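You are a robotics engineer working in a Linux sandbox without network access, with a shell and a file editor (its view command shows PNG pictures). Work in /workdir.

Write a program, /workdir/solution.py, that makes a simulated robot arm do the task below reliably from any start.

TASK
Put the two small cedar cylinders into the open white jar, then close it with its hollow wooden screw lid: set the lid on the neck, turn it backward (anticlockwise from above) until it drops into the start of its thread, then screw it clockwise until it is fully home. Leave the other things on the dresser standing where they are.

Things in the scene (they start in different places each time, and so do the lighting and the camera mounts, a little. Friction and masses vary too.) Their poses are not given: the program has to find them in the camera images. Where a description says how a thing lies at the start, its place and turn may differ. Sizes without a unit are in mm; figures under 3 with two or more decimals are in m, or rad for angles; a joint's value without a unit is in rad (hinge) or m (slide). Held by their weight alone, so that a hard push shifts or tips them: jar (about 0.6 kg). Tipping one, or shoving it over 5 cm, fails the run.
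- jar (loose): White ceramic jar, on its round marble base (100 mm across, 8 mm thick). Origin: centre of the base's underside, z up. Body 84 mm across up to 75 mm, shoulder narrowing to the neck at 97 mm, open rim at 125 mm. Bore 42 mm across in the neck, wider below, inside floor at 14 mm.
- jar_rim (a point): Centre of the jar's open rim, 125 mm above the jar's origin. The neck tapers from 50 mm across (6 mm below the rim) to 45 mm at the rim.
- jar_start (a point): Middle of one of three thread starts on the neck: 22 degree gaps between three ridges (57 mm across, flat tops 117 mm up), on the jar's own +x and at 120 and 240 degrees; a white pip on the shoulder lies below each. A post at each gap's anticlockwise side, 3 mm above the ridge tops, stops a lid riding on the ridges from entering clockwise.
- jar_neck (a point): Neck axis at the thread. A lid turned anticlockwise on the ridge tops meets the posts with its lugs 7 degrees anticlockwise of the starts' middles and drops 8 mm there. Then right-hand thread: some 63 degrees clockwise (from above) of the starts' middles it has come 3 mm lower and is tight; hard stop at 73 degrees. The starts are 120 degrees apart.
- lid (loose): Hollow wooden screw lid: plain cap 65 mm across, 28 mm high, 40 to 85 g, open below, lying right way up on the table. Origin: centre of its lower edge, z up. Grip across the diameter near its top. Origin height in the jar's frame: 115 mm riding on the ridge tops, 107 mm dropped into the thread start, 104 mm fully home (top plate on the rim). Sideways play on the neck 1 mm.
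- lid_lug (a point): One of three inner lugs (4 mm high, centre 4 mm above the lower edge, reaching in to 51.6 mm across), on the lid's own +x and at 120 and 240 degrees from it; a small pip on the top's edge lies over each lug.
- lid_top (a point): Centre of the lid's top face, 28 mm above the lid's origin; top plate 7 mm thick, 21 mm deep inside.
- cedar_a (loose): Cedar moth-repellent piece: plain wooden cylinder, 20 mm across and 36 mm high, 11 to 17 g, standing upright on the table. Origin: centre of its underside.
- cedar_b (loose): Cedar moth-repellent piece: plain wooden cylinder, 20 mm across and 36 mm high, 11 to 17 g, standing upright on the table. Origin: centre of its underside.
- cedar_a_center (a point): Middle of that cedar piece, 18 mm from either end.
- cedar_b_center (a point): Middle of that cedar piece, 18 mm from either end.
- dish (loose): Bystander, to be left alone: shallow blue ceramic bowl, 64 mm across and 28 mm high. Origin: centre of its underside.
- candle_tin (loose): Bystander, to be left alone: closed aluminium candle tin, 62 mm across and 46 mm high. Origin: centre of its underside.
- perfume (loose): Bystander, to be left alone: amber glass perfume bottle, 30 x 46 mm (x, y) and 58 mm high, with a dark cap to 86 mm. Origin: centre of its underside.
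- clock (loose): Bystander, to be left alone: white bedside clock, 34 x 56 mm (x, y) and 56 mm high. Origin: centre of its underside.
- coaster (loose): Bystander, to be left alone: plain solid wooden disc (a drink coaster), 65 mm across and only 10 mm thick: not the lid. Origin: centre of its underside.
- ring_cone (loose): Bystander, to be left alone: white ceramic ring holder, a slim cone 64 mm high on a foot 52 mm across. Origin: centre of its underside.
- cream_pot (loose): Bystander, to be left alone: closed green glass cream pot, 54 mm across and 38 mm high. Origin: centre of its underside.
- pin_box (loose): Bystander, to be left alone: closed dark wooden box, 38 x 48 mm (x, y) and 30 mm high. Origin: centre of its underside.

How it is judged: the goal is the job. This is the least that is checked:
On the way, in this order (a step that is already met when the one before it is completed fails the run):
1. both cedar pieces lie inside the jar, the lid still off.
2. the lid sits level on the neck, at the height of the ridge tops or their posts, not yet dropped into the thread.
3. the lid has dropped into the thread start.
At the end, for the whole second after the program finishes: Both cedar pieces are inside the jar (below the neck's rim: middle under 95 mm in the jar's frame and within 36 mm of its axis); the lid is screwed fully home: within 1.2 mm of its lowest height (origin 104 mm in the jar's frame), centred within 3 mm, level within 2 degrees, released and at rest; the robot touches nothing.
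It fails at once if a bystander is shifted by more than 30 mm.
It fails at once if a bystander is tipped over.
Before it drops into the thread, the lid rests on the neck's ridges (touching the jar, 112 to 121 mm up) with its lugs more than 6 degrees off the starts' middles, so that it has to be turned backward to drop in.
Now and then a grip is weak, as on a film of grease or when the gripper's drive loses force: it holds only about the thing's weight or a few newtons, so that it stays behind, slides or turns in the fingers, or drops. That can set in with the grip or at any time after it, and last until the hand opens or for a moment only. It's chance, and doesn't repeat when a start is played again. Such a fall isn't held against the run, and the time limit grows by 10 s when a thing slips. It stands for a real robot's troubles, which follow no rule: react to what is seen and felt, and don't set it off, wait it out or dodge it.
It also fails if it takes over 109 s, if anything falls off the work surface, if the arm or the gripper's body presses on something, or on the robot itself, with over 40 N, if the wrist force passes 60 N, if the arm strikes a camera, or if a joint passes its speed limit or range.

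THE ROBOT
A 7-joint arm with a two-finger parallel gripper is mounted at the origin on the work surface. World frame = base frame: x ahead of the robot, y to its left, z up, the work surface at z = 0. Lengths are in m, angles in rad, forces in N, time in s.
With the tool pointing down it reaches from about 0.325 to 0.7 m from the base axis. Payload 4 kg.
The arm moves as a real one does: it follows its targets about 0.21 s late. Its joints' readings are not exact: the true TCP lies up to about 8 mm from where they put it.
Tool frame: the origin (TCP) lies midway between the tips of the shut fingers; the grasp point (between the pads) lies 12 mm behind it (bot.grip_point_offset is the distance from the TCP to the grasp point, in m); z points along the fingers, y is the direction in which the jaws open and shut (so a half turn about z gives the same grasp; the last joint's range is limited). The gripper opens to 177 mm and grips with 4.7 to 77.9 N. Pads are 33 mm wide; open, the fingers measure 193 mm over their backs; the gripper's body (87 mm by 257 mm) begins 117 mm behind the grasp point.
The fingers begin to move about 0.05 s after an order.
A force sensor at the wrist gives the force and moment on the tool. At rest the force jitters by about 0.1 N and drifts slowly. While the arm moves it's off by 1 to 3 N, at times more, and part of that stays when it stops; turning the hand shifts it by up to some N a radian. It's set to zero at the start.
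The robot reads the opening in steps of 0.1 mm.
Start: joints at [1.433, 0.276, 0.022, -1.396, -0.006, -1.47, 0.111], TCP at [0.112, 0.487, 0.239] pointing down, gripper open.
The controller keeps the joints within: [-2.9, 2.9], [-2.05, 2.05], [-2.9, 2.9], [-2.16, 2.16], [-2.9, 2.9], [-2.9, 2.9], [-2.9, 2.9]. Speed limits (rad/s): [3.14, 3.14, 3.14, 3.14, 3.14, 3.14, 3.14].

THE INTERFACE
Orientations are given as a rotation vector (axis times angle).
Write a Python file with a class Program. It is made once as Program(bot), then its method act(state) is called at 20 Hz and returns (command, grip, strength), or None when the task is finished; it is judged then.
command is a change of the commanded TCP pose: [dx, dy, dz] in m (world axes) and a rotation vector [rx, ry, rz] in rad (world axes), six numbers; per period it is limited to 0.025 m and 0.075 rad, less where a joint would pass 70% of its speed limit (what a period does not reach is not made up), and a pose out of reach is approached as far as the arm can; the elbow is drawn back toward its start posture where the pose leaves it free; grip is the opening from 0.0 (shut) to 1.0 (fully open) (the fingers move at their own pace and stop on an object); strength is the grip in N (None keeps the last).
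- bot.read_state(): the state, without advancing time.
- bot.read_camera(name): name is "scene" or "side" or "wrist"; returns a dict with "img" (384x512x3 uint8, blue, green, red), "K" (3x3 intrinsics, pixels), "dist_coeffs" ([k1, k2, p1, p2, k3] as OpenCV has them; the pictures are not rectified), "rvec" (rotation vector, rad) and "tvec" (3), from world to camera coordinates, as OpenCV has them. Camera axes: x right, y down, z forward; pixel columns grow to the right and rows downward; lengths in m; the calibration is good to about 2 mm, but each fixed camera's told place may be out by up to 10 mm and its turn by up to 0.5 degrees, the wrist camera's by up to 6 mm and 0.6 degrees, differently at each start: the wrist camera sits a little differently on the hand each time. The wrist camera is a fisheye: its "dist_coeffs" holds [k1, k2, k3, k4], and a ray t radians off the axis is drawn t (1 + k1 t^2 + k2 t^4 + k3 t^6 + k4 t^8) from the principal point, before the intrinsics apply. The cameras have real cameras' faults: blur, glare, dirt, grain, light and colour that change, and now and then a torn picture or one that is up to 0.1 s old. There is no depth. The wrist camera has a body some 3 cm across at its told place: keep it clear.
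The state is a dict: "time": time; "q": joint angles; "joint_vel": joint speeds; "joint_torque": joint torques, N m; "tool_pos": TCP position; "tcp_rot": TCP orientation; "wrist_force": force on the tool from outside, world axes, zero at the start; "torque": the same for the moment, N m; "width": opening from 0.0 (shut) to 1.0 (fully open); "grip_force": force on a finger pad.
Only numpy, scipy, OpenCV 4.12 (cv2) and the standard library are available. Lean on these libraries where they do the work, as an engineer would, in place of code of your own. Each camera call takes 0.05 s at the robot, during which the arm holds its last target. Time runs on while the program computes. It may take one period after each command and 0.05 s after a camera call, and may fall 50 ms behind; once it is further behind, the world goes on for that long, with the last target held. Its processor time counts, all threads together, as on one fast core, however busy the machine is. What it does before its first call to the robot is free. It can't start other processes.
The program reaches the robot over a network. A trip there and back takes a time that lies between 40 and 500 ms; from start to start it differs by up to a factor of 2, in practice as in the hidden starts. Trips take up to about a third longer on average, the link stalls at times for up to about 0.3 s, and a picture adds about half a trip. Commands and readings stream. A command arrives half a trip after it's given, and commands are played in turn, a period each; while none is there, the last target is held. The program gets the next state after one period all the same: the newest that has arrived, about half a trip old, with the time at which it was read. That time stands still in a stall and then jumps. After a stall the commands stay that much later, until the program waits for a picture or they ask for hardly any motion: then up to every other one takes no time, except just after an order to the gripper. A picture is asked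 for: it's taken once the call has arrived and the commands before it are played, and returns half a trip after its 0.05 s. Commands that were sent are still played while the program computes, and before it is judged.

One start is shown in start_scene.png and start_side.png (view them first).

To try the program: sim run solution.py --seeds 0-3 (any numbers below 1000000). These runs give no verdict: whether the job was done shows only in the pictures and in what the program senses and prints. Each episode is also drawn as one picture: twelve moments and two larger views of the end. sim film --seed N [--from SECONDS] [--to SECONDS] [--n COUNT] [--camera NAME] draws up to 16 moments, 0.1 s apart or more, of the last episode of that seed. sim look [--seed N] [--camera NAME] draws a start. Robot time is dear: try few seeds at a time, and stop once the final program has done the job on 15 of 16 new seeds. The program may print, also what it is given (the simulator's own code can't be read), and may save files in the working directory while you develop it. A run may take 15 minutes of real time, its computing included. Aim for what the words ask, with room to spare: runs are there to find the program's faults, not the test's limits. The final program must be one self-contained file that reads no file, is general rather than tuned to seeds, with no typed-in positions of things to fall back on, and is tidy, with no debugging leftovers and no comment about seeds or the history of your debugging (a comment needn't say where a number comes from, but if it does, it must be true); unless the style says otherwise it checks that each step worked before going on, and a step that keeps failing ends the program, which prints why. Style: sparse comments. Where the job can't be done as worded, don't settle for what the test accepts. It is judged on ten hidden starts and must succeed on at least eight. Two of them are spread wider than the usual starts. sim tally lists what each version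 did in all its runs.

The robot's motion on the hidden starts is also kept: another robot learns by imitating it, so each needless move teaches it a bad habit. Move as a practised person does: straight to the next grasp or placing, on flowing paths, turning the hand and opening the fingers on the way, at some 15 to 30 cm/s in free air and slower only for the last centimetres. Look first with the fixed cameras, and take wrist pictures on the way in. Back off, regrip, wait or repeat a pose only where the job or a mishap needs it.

View /workdir/start_scene.png

View /workdir/start_side.png

```bash
cd /workdir; ls -la; sim --help; sim run --help; sim look --help; sim film --help; nproc; python3 -V; python3 -c "import numpy, scipy, cv2; print(numpy.__version__, scipy.__version__, cv2.__version__)"; pip list 2>/dev/null
```

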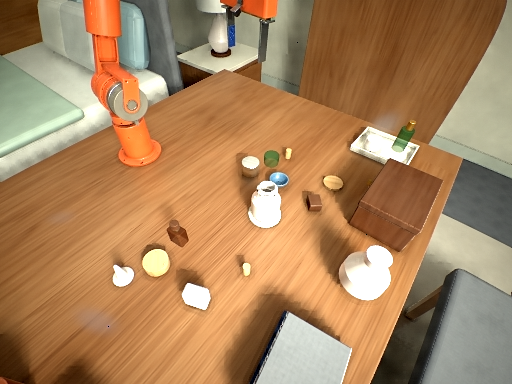

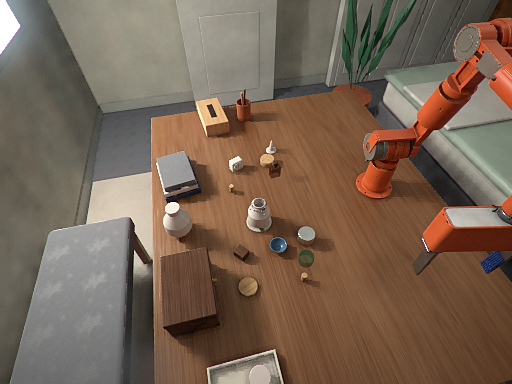

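```text
total 604
drwxr-xr-x  3 agent agent   4096 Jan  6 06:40 .
drwxr-xr-x 23 root  root    4096 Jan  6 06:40 ..
drwxr-xr-x  2 agent agent   4096 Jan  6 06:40 pics
-rw-r--r--  1 agent agent 298370 Jan  1  1970 start_scene.png
-rw-r--r--  1 agent agent 305723 Jan  1  1970 start_side.png
usage: sim [-h] {run,look,film,tally} ...

positional arguments:
  {run,look,film,tally}

options:
  -h, --help            show this help message and exit
usage: sim run [-h] [--seeds SEEDS] [--film] program

positional arguments:
  program

options:
  -h, --help     show this help message and exit
  --seeds SEEDS
  --film
usage: sim look [-h] [--seed SEED] [--camera CAMERA]

options:
  -h, --help       show this help message and exit
  --seed SEED
  --camera CAMERA
usage: sim film [-h] [--seed SEED] [--from START] [--to STOP] [--n N]
                [--camera CAMERA]

options:
  -h, --help       show this help message and exit
  --seed SEED
  --from START
  --to STOP
  --n N
  --camera CAMERA
4
Python 3.13.15
2.3.5 1.16.1 4.12.0
```

```bash
cd /workdir; sim look --seed 0; sim look --seed 1 --camera wrist; sim look --seed 1 --camera side; ls -la pics; sim tally
```

```text
picture: /workdir/pics/look_1.png
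picture: /workdir/pics/look_2.png
picture: /workdir/pics/look_3.png
total 1008
drwxr-xr-x 2 agent agent   4096 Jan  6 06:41 .
drwxr-xr-x 3 agent agent   4096 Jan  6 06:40 ..
-rw-r--r-- 1 agent agent 442931 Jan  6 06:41 look_1.png
-rw-r--r-- 1 agent agent 249850 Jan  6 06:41 look_2.png
-rw-r--r-- 1 agent agent 325591 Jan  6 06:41 look_3.png
no runs yet
```

View /workdir/pics/look_1.png

View /workdir/pics/look_2.png

View /workdir/pics/look_3.png

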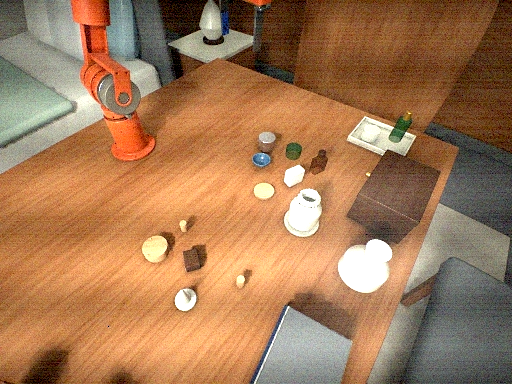

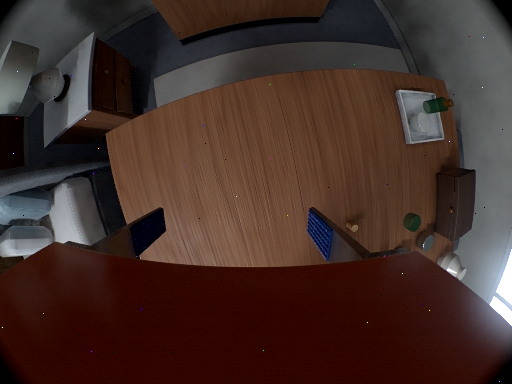

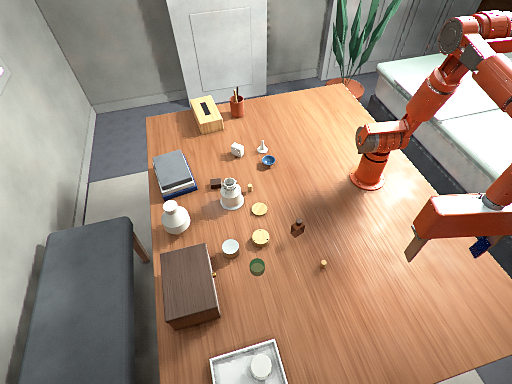

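```bash
mkdir -p /workdir/dev/data; cd /workdir; cat > dev/probe.py <<'E'
import numpy as np, pickle, time, os
class Program:
    def __init__(s, bot):
        s.bot=bot; s.n=0; s.rec={'pics':[],'st':[]}
        print([a for a in dir(bot) if not a.startswith('_')], bot.grip_point_offset)
    def act(s, st):
        if s.n==0:
            for c in ['scene','side','wrist','scene','side']:
                t=s.bot.read_state()['time']
                p=s.bot.read_camera(c); st2=s.bot.read_state()
                print(c,t,st2['time'],list(p.keys()))
                s.rec['pics'].append((c,p,st2))
            k=len(os.listdir('/workdir/dev/data'))
            pickle.dump(s.rec,open(f'/workdir/dev/data/s{k:03d}.pkl','wb'))
            if k==0:
                print(st)
                for c,p,_ in s.rec['pics'][:3]: print(c,p['K'],p['dist_coeffs'],p['rvec'],p['tvec'])
        return None
E
time sim run dev/probe.py --seeds 0-3; ls dev/data pics
```

```text
seed 0: ran (2.37 s)
  peaks (forces smoothed over 0.04 s; joint_speed as a share of its limit): {'wrist_N': 0.04, 'joint_speed': 0.0}
  printed:
    ['MotionError', 'grip_point_offset', 'read_camera', 'read_state'] 0.0115
    scene 0.0 0.15 ['img', 'K', 'dist_coeffs', 'rvec', 'tvec']
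    side 0.15 0.3667 ['img', 'K', 'dist_coeffs', 'rvec', 'tvec']
    wrist 0.3667 0.5833 ['img', 'K', 'dist_coeffs', 'rvec', 'tvec']
    scene 0.5833 0.8 ['img', 'K', 'dist_coeffs', 'rvec', 'tvec']
    side 0.8 1.0167 ['img', 'K', 'dist_coeffs', 'rvec', 'tvec']
    {'time': 0.0, 'q': array([ 1.43450179,  0.27980973,  0.0260738 , -1.39633394, -0.00402268,
           -1.46790755,  0.11162316]), 'joint_vel': array([-1.25278846e-03, -4.10333880e-04, -1.40027042e-03,  1.14363413e-03,
            6.90825523e-04,  1.59635823e-03,  8.22755471e-05]), 'joint_torque': array([  0.09219378, -21.39871328,  -0.92267302,  15.422993  ,
            -1.01071752,   0.08756306,   0.03254869]), 'tool_pos': array([0.10935906, 0.48869604, 0.23619568]), 'tcp_rot': array([-2.45380312, -1.96079663,  0.00618131]), 'wrist_force': array([0., 0., 0.]), 'torque': array([-0.00135708, -0.00087781, -0.00204127]), 'grip_force': 0.0, 'width': 0.9999098083427284}
    scene [[259.456   0.    240.532]
     [  0.    258.392 197.212]
     [  0.      0.      1.   ]] [ 0.023 -0.038  0.     0.     0.   ] [ 2.34939579  0.80838894 -0.28384096] [-0.39187352 -0.17886459  0.96853484]
    side [[292.944   0.    257.092]
     [  0.    292.984 187.996]
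     [  0.      0.      1.   ]] [-0.03299  0.0374   0.00034 -0.00014 -0.01302] [ 0.32662881  2.84664027 -1.03021539] [ 0.49642145 -0.01668979  1.28758084]
    wrist [[198.5376   0.     255.18  ]
     [  0.     198.5568 198.5688]
     [  0.       0.       1.    ]] [-2.252e-02  2.300e-03 -1.790e-03 -1.000e-05] [-2.91248653  0.32293156  0.03750835] [-0.02054756  0.46247675  0.56900525]
seed 1: ran (3.06 s)
  peaks (forces smoothed over 0.04 s; joint_speed as a share of its limit): {'wrist_N': 0.04, 'joint_speed': 0.0}
  printed:
    ['MotionError', 'grip_point_offset', 'read_camera', 'read_state'] 0.0115
    scene 0.0 0.2417 ['img', 'K', 'dist_coeffs', 'rvec', 'tvec']
    side 0.2417 0.6 ['img', 'K', 'dist_coeffs', 'rvec', 'tvec']
    wrist 0.6 0.9667 ['img', 'K', 'dist_coeffs', 'rvec', 'tvec']
    scene 0.9667 1.3167 ['img', 'K', 'dist_coeffs', 'rvec', 'tvec']
    side 1.3167 1.6583 ['img', 'K', 'dist_coeffs', 'rvec', 'tvec']
seed 2: ran (2.63 s)
  peaks (forces smoothed over 0.04 s; joint_speed as a share of its limit): {'wrist_N': 0.04, 'joint_speed': 0.0}
  printed:
    ['MotionError', 'grip_point_offset', 'read_camera', 'read_state'] 0.0115
    scene 0.0 0.1917 ['img', 'K', 'dist_coeffs', 'rvec', 'tvec']
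    side 0.1917 0.4583 ['img', 'K', 'dist_coeffs', 'rvec', 'tvec']
    wrist 0.4583 0.7167 ['img', 'K', 'dist_coeffs', 'rvec', 'tvec']
    scene 0.7167 0.975 ['img', 'K', 'dist_coeffs', 'rvec', 'tvec']
    side 0.975 1.2583 ['img', 'K', 'dist_coeffs', 'rvec', 'tvec']
seed 3: ran (2.83 s)
  peaks (forces smoothed over 0.04 s; joint_speed as a share of its limit): {'wrist_N': 0.04, 'joint_speed': 0.0}
  printed:
    ['MotionError', 'grip_point_offset', 'read_camera', 'read_state'] 0.0115
    scene 0.0 0.2167 ['img', 'K', 'dist_coeffs', 'rvec', 'tvec']
    side 0.2167 0.525 ['img', 'K', 'dist_coeffs', 'rvec', 'tvec']
    wrist 0.525 0.825 ['img', 'K', 'dist_coeffs', 'rvec', 'tvec']
    scene 0.825 1.1417 ['img', 'K', 'dist_coeffs', 'rvec', 'tvec']
    side 1.1417 1.4417 ['img', 'K', 'dist_coeffs', 'rvec', 'tvec']
4 run
dev/data:
s000.pkl
s001.pkl
s002.pkl
s003.pkl

pics:
look_1.png
look_2.png
look_3.png

real	0m18.920s
user	0m0.064s
sys	0m0.008s
```

```bash
cd /workdir; sim run dev/probe.py --seeds 4-19 | grep -E "^seed|wrist 0" | paste - - ; cat > dev/a.py <<'E'
import pickle,glob,numpy as np,cv2
from scipy.spatial.transform import Rotation as R
np.set_printoptions(precision=4,suppress=True)
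S=[];T=[]
for f in sorted(glob.glob('dev/data/s*.pkl')):
    r=pickle.load(open(f,'rb'))
    out=[]
    for c,p,st in r['pics'][:3]:
        Rm=R.from_rotvec(p['rvec']).as_matrix(); C=-Rm.T@p['tvec']
        if c=='wrist':
            Rt=R.from_rotvec(st['tcp_rot']).as_matrix()
            out+= [Rt.T@(C-st['tool_pos']), R.from_matrix(Rt.T@Rm.T).as_rotvec(), p['K'][0,0],st['tool_pos']]
        else: out+=[C,p['K'][0,0]]
    print(*out)
    S.append(r['pics'][0][1]['img']);T.append(r['pics'][1][1]['img'])
print(Rt, Rt.T@Rm.T)
for n,L in (('sc',S),('si',T)):
    for j in range(2):
        M=L[j*9:j*9+9]
        cv2.imwrite(f'dev/{n}{j}.png',np.vstack([np.hstack(M[i*3:i*3+3]) for i in range(3)]))
E
python3 dev/a.py
```

```text
seed 4: ran (2.89 s)	    wrist 0.55 0.8667 ['img', 'K', 'dist_coeffs', 'rvec', 'tvec']
seed 5: ran (2.73 s)	    wrist 0.4667 0.7667 ['img', 'K', 'dist_coeffs', 'rvec', 'tvec']
seed 6: ran (2.75 s)	    wrist 0.4583 0.7083 ['img', 'K', 'dist_coeffs', 'rvec', 'tvec']
seed 7: ran (2.51 s)	    wrist 0.4083 0.6667 ['img', 'K', 'dist_coeffs', 'rvec', 'tvec']
seed 8: ran (3.08 s)	    wrist 0.6167 0.9667 ['img', 'K', 'dist_coeffs', 'rvec', 'tvec']
seed 9: ran (2.96 s)	    wrist 0.575 0.9167 ['img', 'K', 'dist_coeffs', 'rvec', 'tvec']
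seed 10: ran (2.8 s)	    wrist 0.5 0.7833 ['img', 'K', 'dist_coeffs', 'rvec', 'tvec']
seed 11: ran (2.81 s)	    wrist 0.5167 0.8167 ['img', 'K', 'dist_coeffs', 'rvec', 'tvec']
seed 12: ran (2.74 s)	    wrist 0.5 0.7833 ['img', 'K', 'dist_coeffs', 'rvec', 'tvec']
seed 13: ran (2.8 s)	    wrist 0.5167 0.8167 ['img', 'K', 'dist_coeffs', 'rvec', 'tvec']
seed 14: ran (2.52 s)	    wrist 0.425 0.6667 ['img', 'K', 'dist_coeffs', 'rvec', 'tvec']
seed 15: ran (3.11 s)	    wrist 0.625 0.9833 ['img', 'K', 'dist_coeffs', 'rvec', 'tvec']
seed 16: ran (2.93 s)	    wrist 0.5583 0.8917 ['img', 'K', 'dist_coeffs', 'rvec', 'tvec']
seed 17: ran (2.74 s)	    wrist 0.5 0.7833 ['img', 'K', 'dist_coeffs', 'rvec', 'tvec']
seed 18: ran (2.73 s)	    wrist 0.4917 0.775 ['img', 'K', 'dist_coeffs', 'rvec', 'tvec']
seed 19: ran (2.56 s)	    wrist 0.4333 0.675 ['img', 'K', 'dist_coeffs', 'rvec', 'tvec']
[ 0.768  -0.3487  0.6421] 259.456 [0.695  0.6963 0.9679] 292.944 [ 0.0707  0.0212 -0.2226] [-0.1656 -0.1641  1.5633] 198.5376 [0.1094 0.4888 0.2362]
[ 0.7725 -0.3689  0.5998] 259.456 [0.6946 0.7102 0.9828] 292.944 [ 0.0707  0.0212 -0.2226] [-0.1656 -0.1641  1.5632] 198.5376 [0.1094 0.4888 0.2362]
[ 0.7865 -0.3539  0.6254] 259.456 [0.6744 0.7239 0.9705] 292.944 [ 0.0707  0.0212 -0.2226] [-0.1656 -0.1641  1.5632] 198.5376 [0.1094 0.4887 0.2362]
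[ 0.786  -0.3393  0.6239] 259.456 [0.692  0.7166 1.0053] 292.944 [ 0.0707  0.0212 -0.2226] [-0.1656 -0.1641  1.5632] 198.5376 [0.1094 0.4888 0.2362]
[ 0.7612 -0.3626  0.6005] 259.456 [0.6755 0.6942 0.9908] 292.944 [ 0.0707  0.0212 -0.2226] [-0.1656 -0.164   1.5633] 198.5376 [0.1094 0.4888 0.2362]
[ 0.7837 -0.33    0.6285] 259.456 [0.7101 0.6817 0.9975] 292.944 [ 0.0707  0.0212 -0.2226] [-0.1656 -0.1641  1.5632] 198.5376 [0.1094 0.4888 0.2362]
[ 0.7706 -0.3511  0.634 ] 259.456 [0.6935 0.7006 0.9843] 292.944 [ 0.0707  0.0212 -0.2226] [-0.1656 -0.1641  1.5632] 198.5376 [0.1094 0.4888 0.2362]
[ 0.7762 -0.3584  0.6263] 259.456 [0.6755 0.7065 0.9905] 292.944 [ 0.0707  0.0212 -0.2226] [-0.1656 -0.1641  1.5633] 198.5376 [0.1094 0.4888 0.2362]
[ 0.7731 -0.3395  0.6129] 259.456 [0.7073 0.7141 0.9892] 292.944 [ 0.0707  0.0212 -0.2226] [-0.1656 -0.1641  1.5632] 198.5376 [0.1094 0.4888 0.2362]
[ 0.7711 -0.3402  0.6251] 259.456 [0.7117 0.7186 1.0096] 292.944 [ 0.0707  0.0212 -0.2226] [-0.1656 -0.1641  1.5632] 198.5376 [0.1094 0.4888 0.2362]
[ 0.8036 -0.3471  0.6   ] 259.456 [0.7084 0.6957 1.0093] 292.944 [ 0.0707  0.0212 -0.2226] [-0.1656 -0.1641  1.5632] 198.5376 [0.1094 0.4888 0.2362]
[ 0.762  -0.3312  0.624 ] 259.456 [0.7031 0.6938 1.0148] 292.944 [ 0.0707  0.0212 -0.2226] [-0.1656 -0.164   1.5632] 198.5376 [0.1094 0.4888 0.2362]
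[ 0.7738 -0.3396  0.6338] 259.456 [0.6766 0.7174 1.0034] 292.944 [ 0.0707  0.0212 -0.2226] [-0.1656 -0.1641  1.5632] 198.5376 [0.1094 0.4888 0.2362]
[ 0.7902 -0.3445  0.6293] 259.456 [0.6815 0.7028 1.0022] 292.944 [ 0.0707  0.0212 -0.2226] [-0.1656 -0.1641  1.5633] 198.5376 [0.1094 0.4888 0.2362]
[ 0.7856 -0.3557  0.6189] 259.456 [0.6856 0.6933 0.9864] 292.944 [ 0.0707  0.0212 -0.2226] [-0.1656 -0.1641  1.5632] 198.5376 [0.1094 0.4888 0.2362]
[ 0.7686 -0.3727  0.6093] 259.456 [0.6895 0.7101 0.9989] 292.944 [ 0.0707  0.0212 -0.2226] [-0.1656 -0.1641  1.5632] 198.5376 [0.1094 0.4888 0.2362]
[ 0.7935 -0.3488  0.6088] 259.456 [0.7122 0.6836 0.9766] 292.944 [ 0.0707  0.0212 -0.2226] [-0.1656 -0.1641  1.5632] 198.5376 [0.1094 0.4888 0.2362]
[ 0.7807 -0.3437  0.6037] 259.456 [0.6821 0.7084 1.0038] 292.944 [ 0.0707  0.0212 -0.2226] [-0.1656 -0.1641  1.5632] 198.5376 [0.1094 0.4888 0.2362]
[ 0.7829 -0.3595  0.6258] 259.456 [0.6876 0.6887 0.9743] 292.944 [ 0.0707  0.0212 -0.2226] [-0.1656 -0.1641  1.5632] 198.5376 [0.1094 0.4888 0.2362]
[ 0.7959 -0.3505  0.615 ] 259.456 [0.6942 0.6971 0.9942] 292.944 [ 0.0707  0.0212 -0.2226] [-0.1656 -0.1641  1.5633] 198.5376 [0.1094 0.4888 0.2362]
[[ 0.2206  0.9754 -0.0034]
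 [ 0.9754 -0.2206 -0.0019]
 [-0.0026 -0.0029 -1.    ]] [[ 0.0013 -0.978  -0.2084]
 [ 1.      0.0011  0.0011]
 [-0.0009 -0.2084  0.978 ]]
```

View /workdir/dev/sc0.png

View /workdir/dev/si0.png

View /workdir/dev/sc1.png

View /workdir/dev/si1.png

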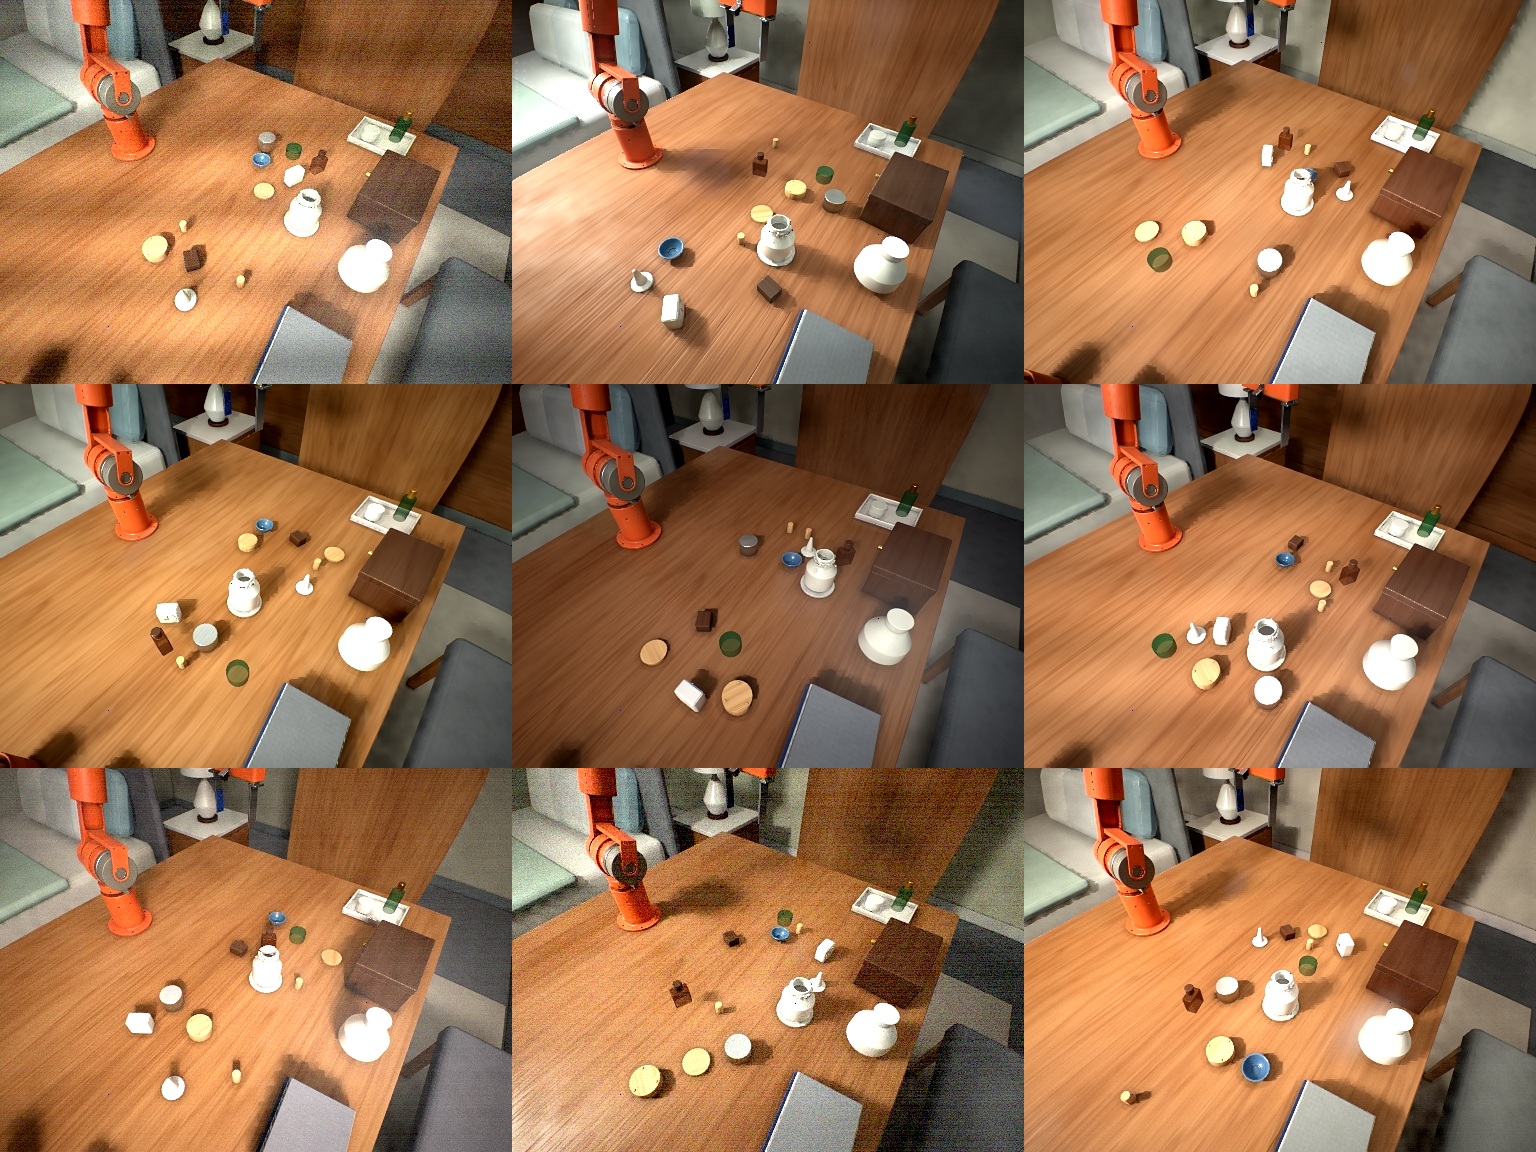

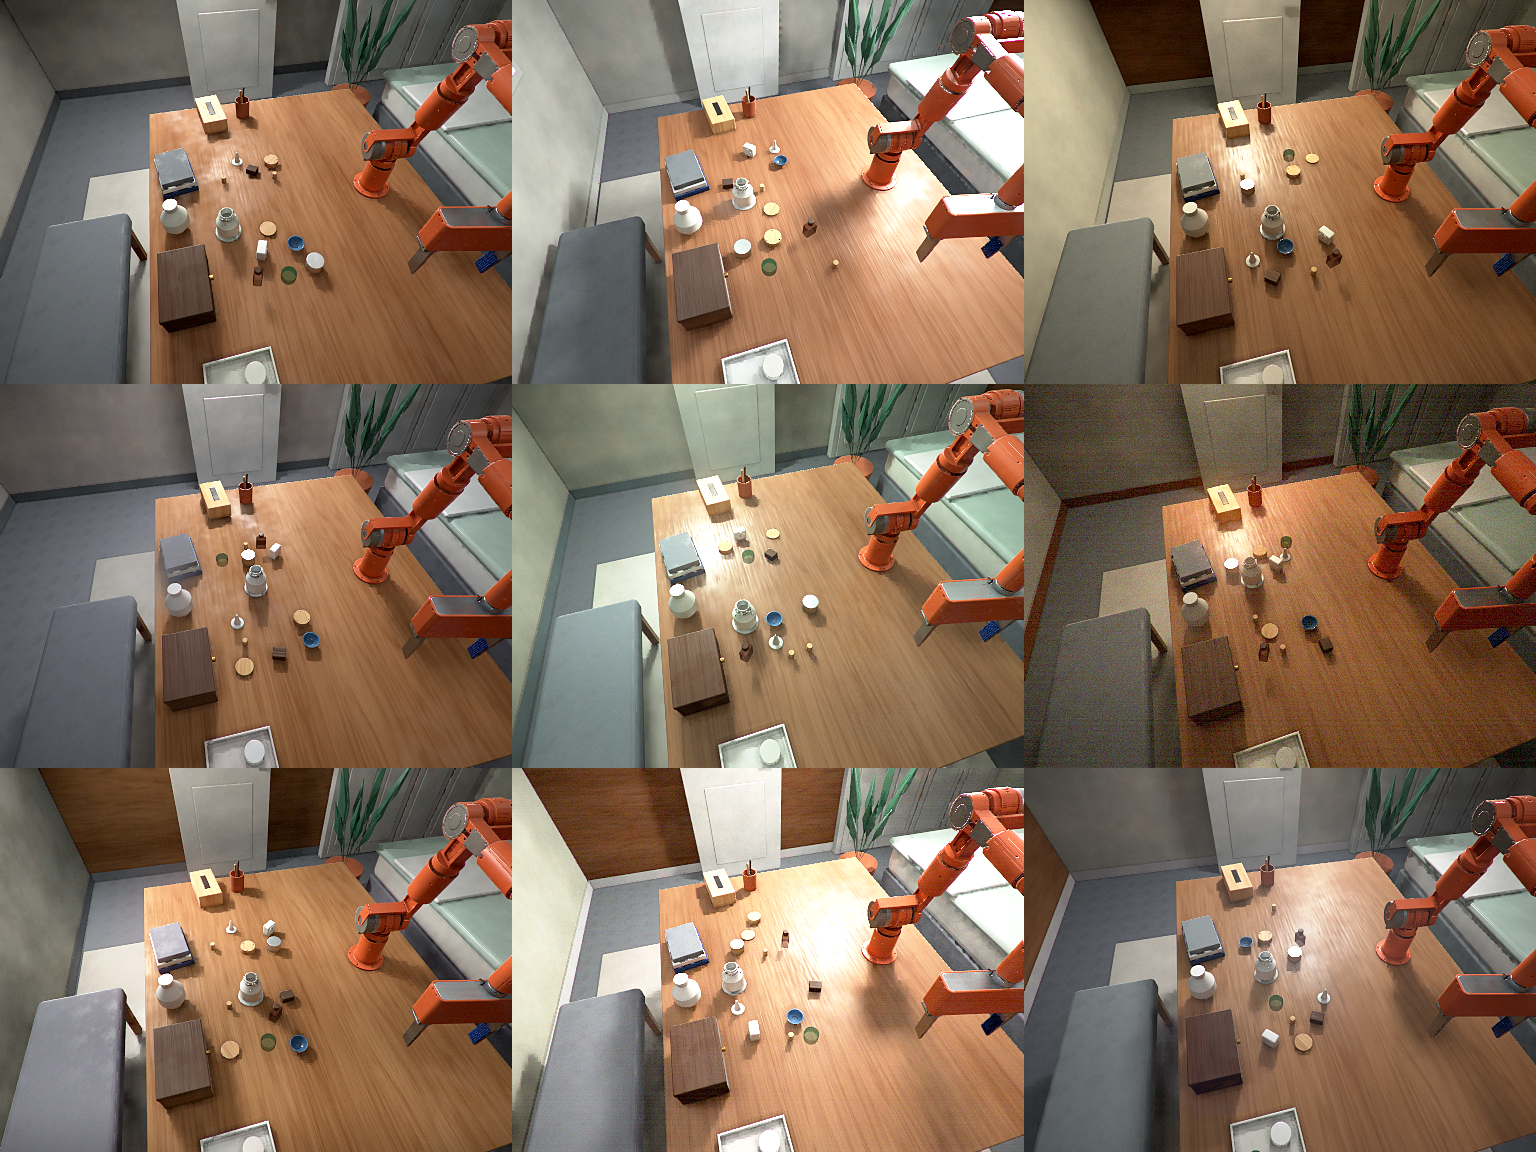

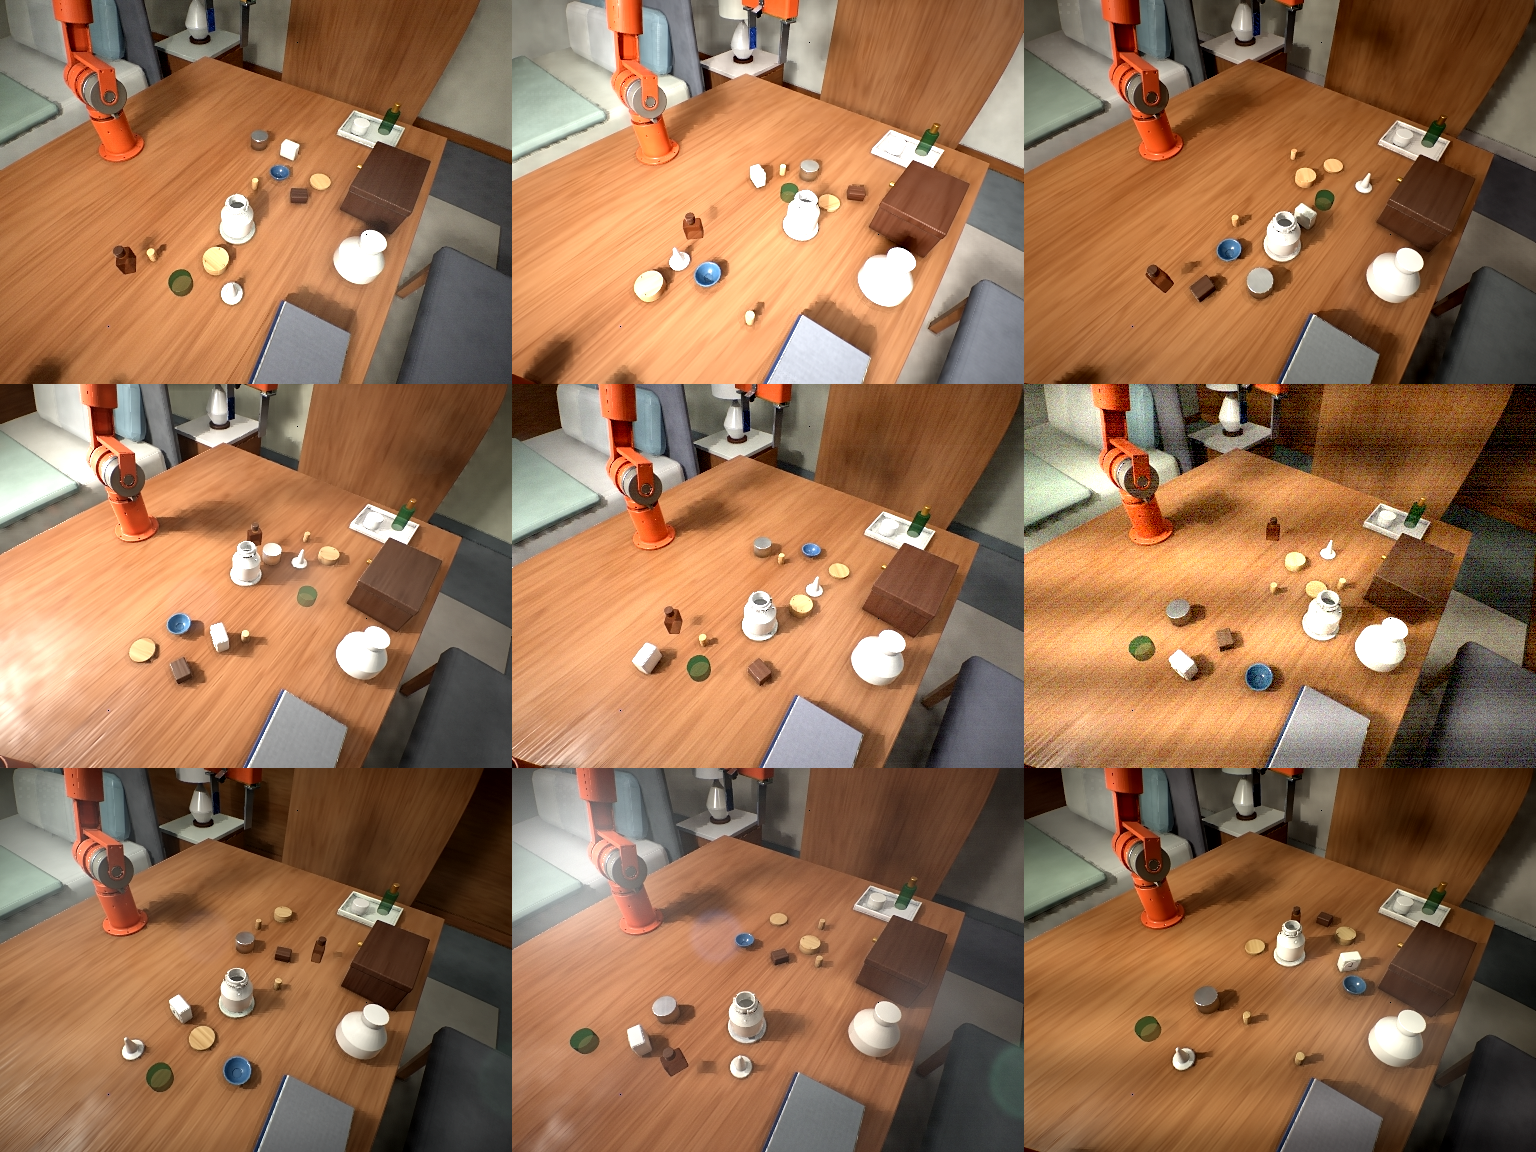

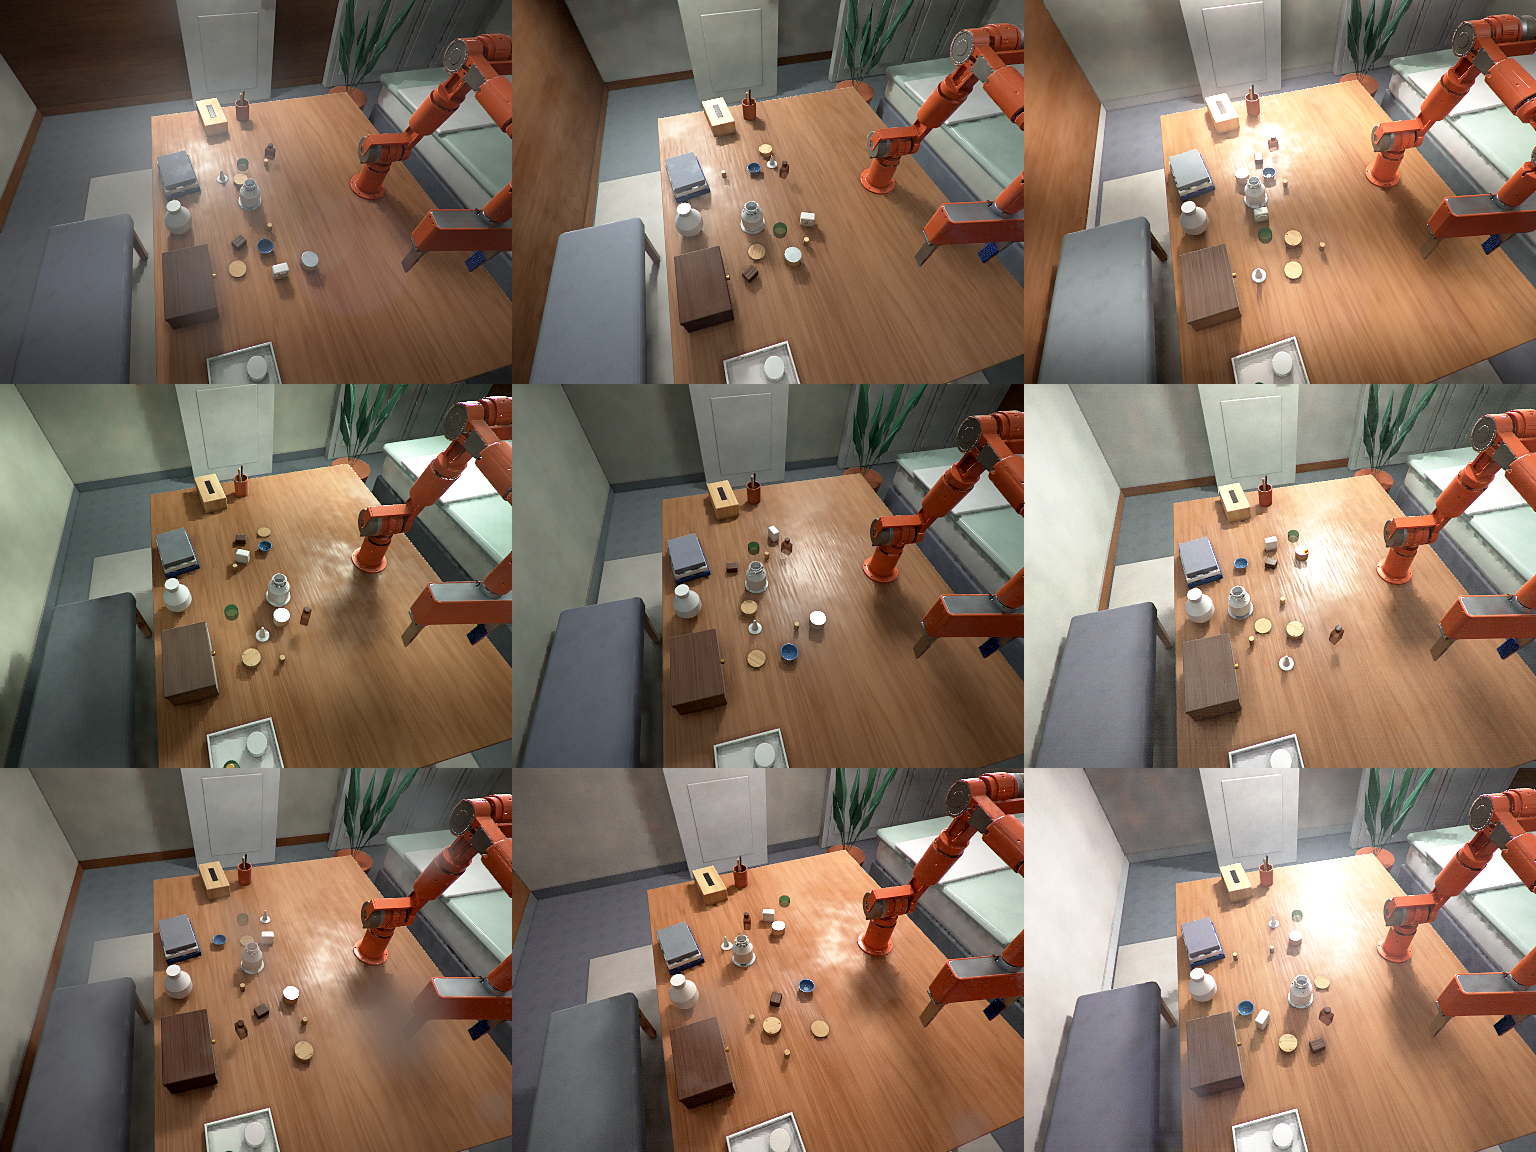

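```bash
cd /workdir; cat > dev/b.py <<'E'
import pickle,glob,numpy as np,cv2
def top(p,z=0.0,res=0.002):
    xs=np.arange(0.2,0.95,res); ys=np.arange(-0.5,0.5,res)
    X,Y=np.meshgrid(xs,ys[::-1])
    P=np.stack([X,Y,np.full_like(X,z)],-1).reshape(-1,3)
    uv=cv2.projectPoints(P,p['rvec'],p['tvec'],p['K'],p['dist_coeffs'])[0].reshape(*X.shape,2).astype(np.float32)
    im=cv2.remap(p['img'],uv,None,cv2.INTER_CUBIC)
    for x in np.arange(0.3,0.9,0.1):
        for y in np.arange(-0.4,0.5,0.1): cv2.circle(im,(int((x-.2)/res),int((0.5-y)/res)),1,(255,0,0),-1)
    return im
F=sorted(glob.glob('dev/data/s*.pkl'))
rows=[]
for c in (0,1):
    rows.append(np.hstack([top(pickle.load(open(F[i],'rb'))['pics'][c][1],0.028) for i in (0,5,7,11)]))
cv2.imwrite('dev/o.png',np.vstack(rows))
r=pickle.load(open(F[15],'rb'))
a=cv2.resize(r['pics'][0][1]['img'][120:330,110:400],None,fx=4,fy=4,interpolation=cv2.INTER_CUBIC)
cv2.imwrite('dev/o2.png',a)
W=[pickle.load(open(f,'rb'))['pics'][2][1]['img'][170:300,80:420] for f in F[:12]]
cv2.imwrite('dev/o3.png',cv2.resize(np.vstack([np.hstack(W[i*2:i*2+2]) for i in range(5)]),None,fx=2,fy=2,interpolation=cv2.INTER_CUBIC))
E
python3 dev/b.py
```

View /workdir/dev/o.png

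View /workdir/dev/o2.png

View /workdir/dev/o3.png

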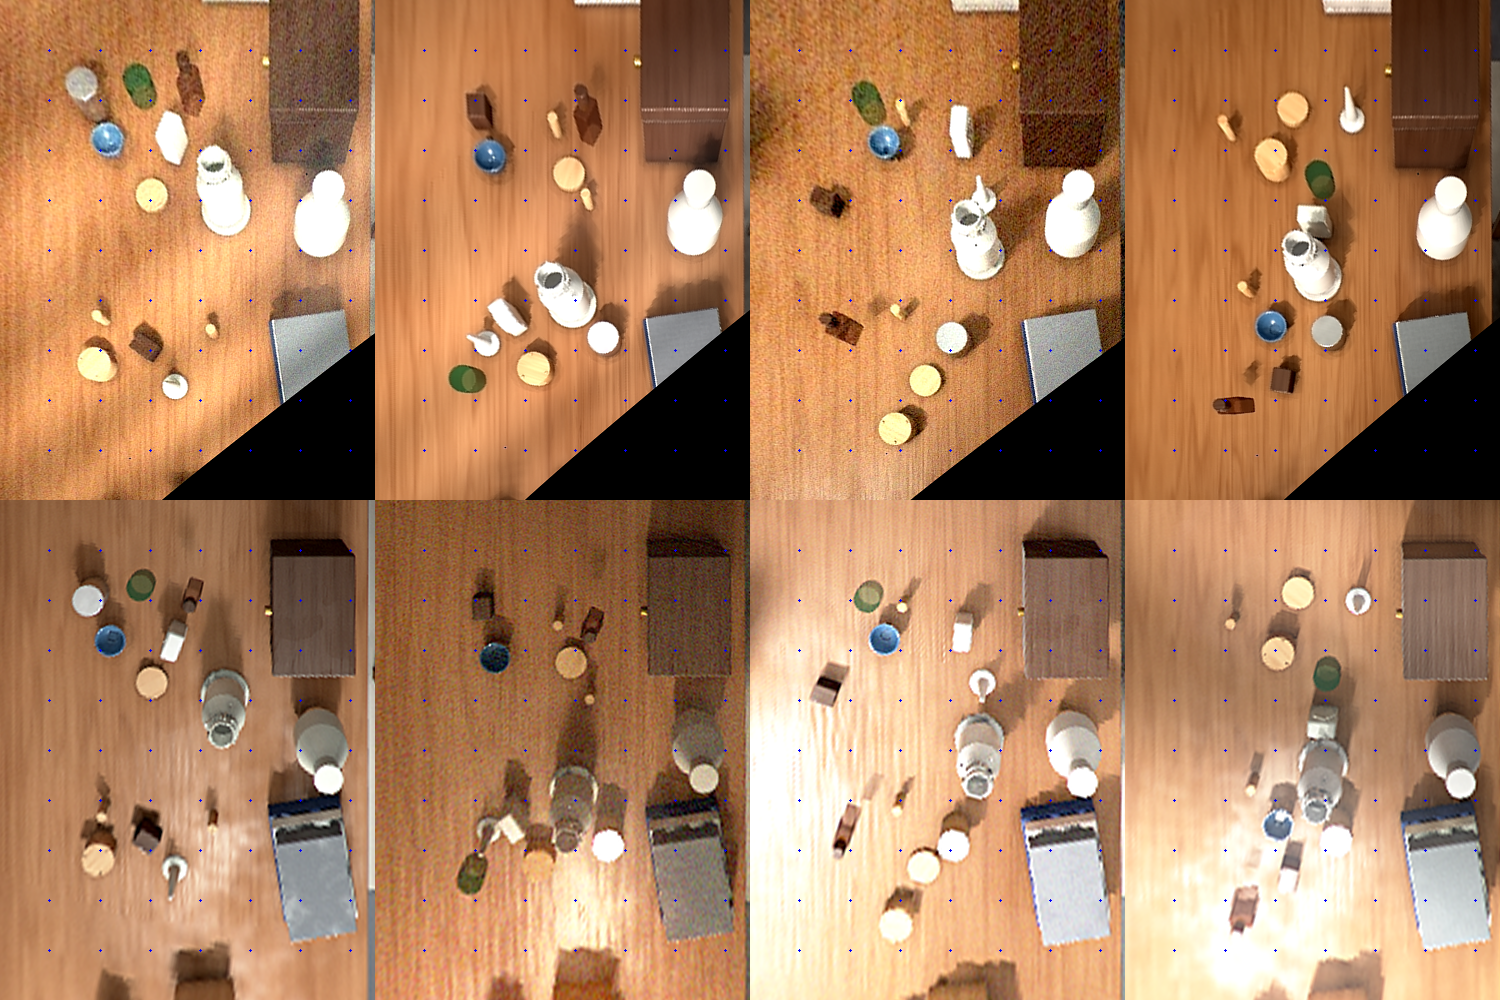

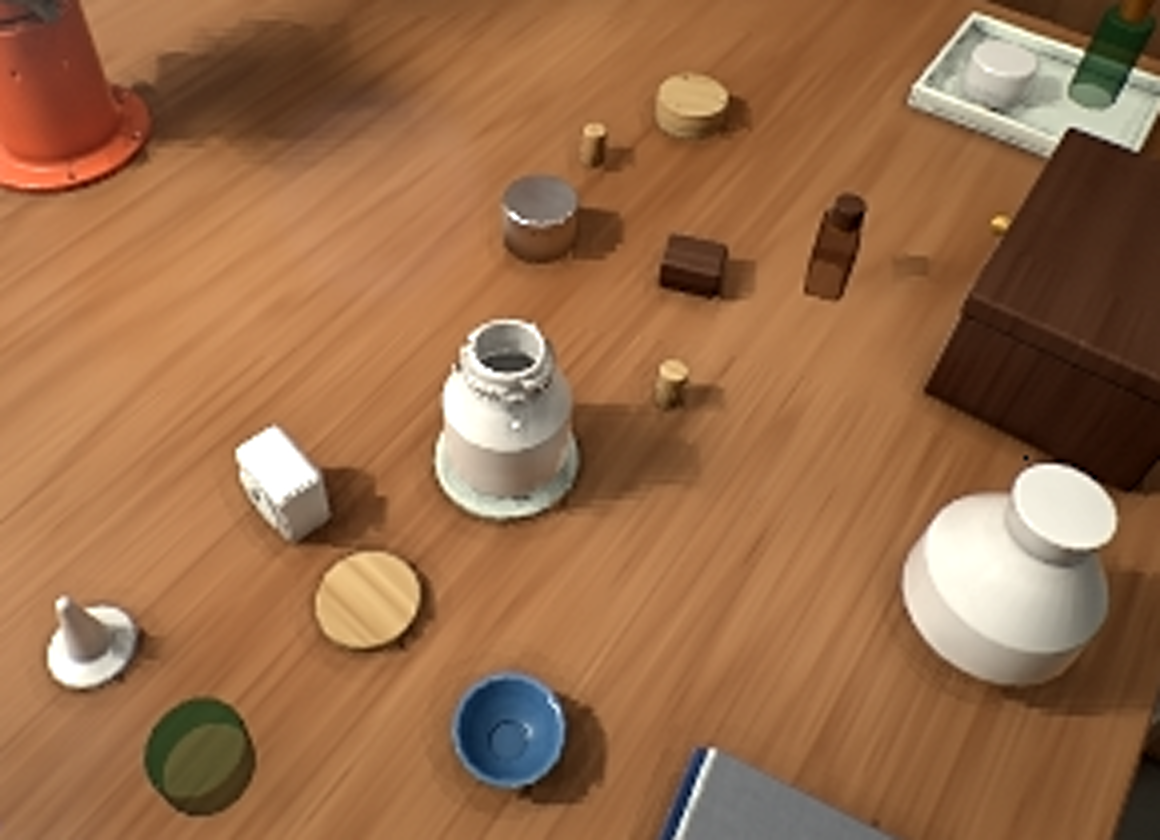

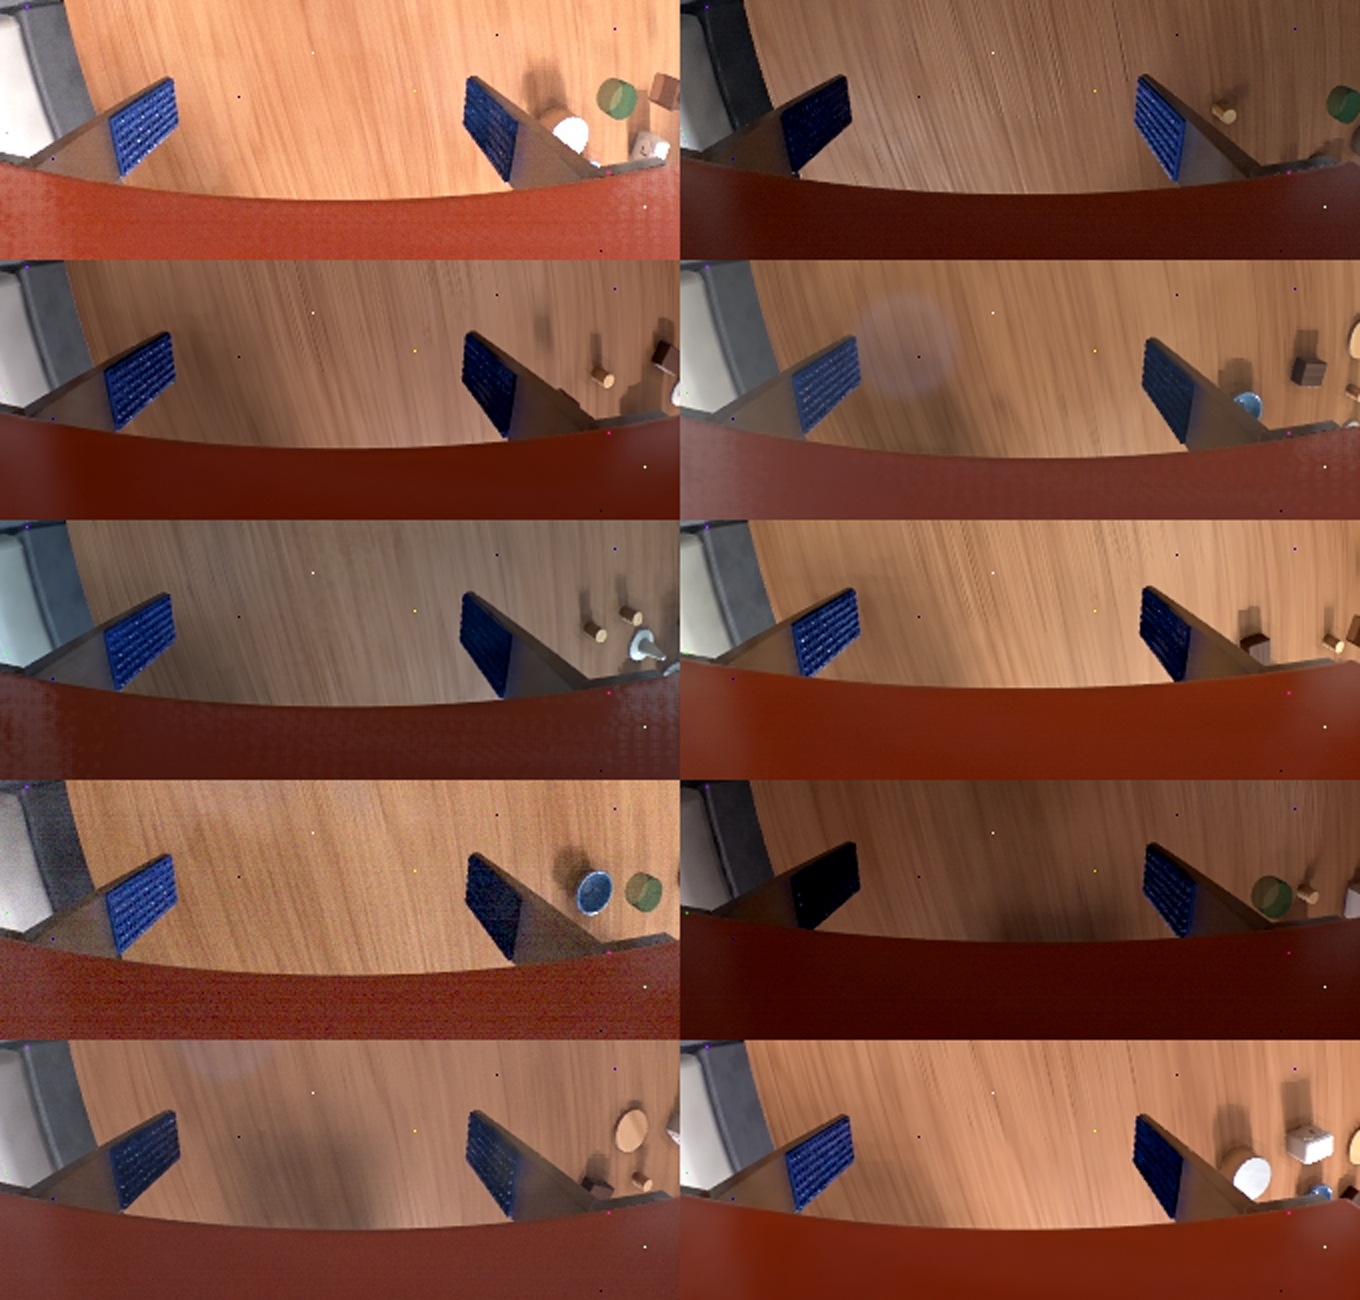

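```bash
cd /workdir; cat > dev/c.py <<'E'
import pickle,numpy as np,cv2
from scipy.spatial.transform import Rotation as R
p=pickle.load(open('dev/data/s015.pkl','rb'))['pics'][0][1]
def bp(u,v,z):
    u=u/4+110-.375;v=v/4+120-.375
    n=cv2.undistortPoints(np.array([[[u,v]]]),p['K'],p['dist_coeffs'])[0,0]
    Rm=R.from_rotvec(p['rvec']).as_matrix();C=-Rm.T@p['tvec'];d=Rm.T@np.r_[n,1]
    return (C+d*(z-C[2])/d[2]).round(4)
print(bp(508,345,.125),bp(507,460,.008),bp(691,95,.028),bp(672,372,.036),bp(594,131,.036),bp(368,598,.01))
E
python3 dev/c.py
```

```text
[ 0.5333 -0.0432  0.125 ] [ 0.5371 -0.0474  0.008 ] [0.4429 0.3691 0.028 ] [0.5976 0.0665 0.036 ] [0.4051 0.2611 0.036 ] [ 0.5289 -0.1813  0.01  ]
```

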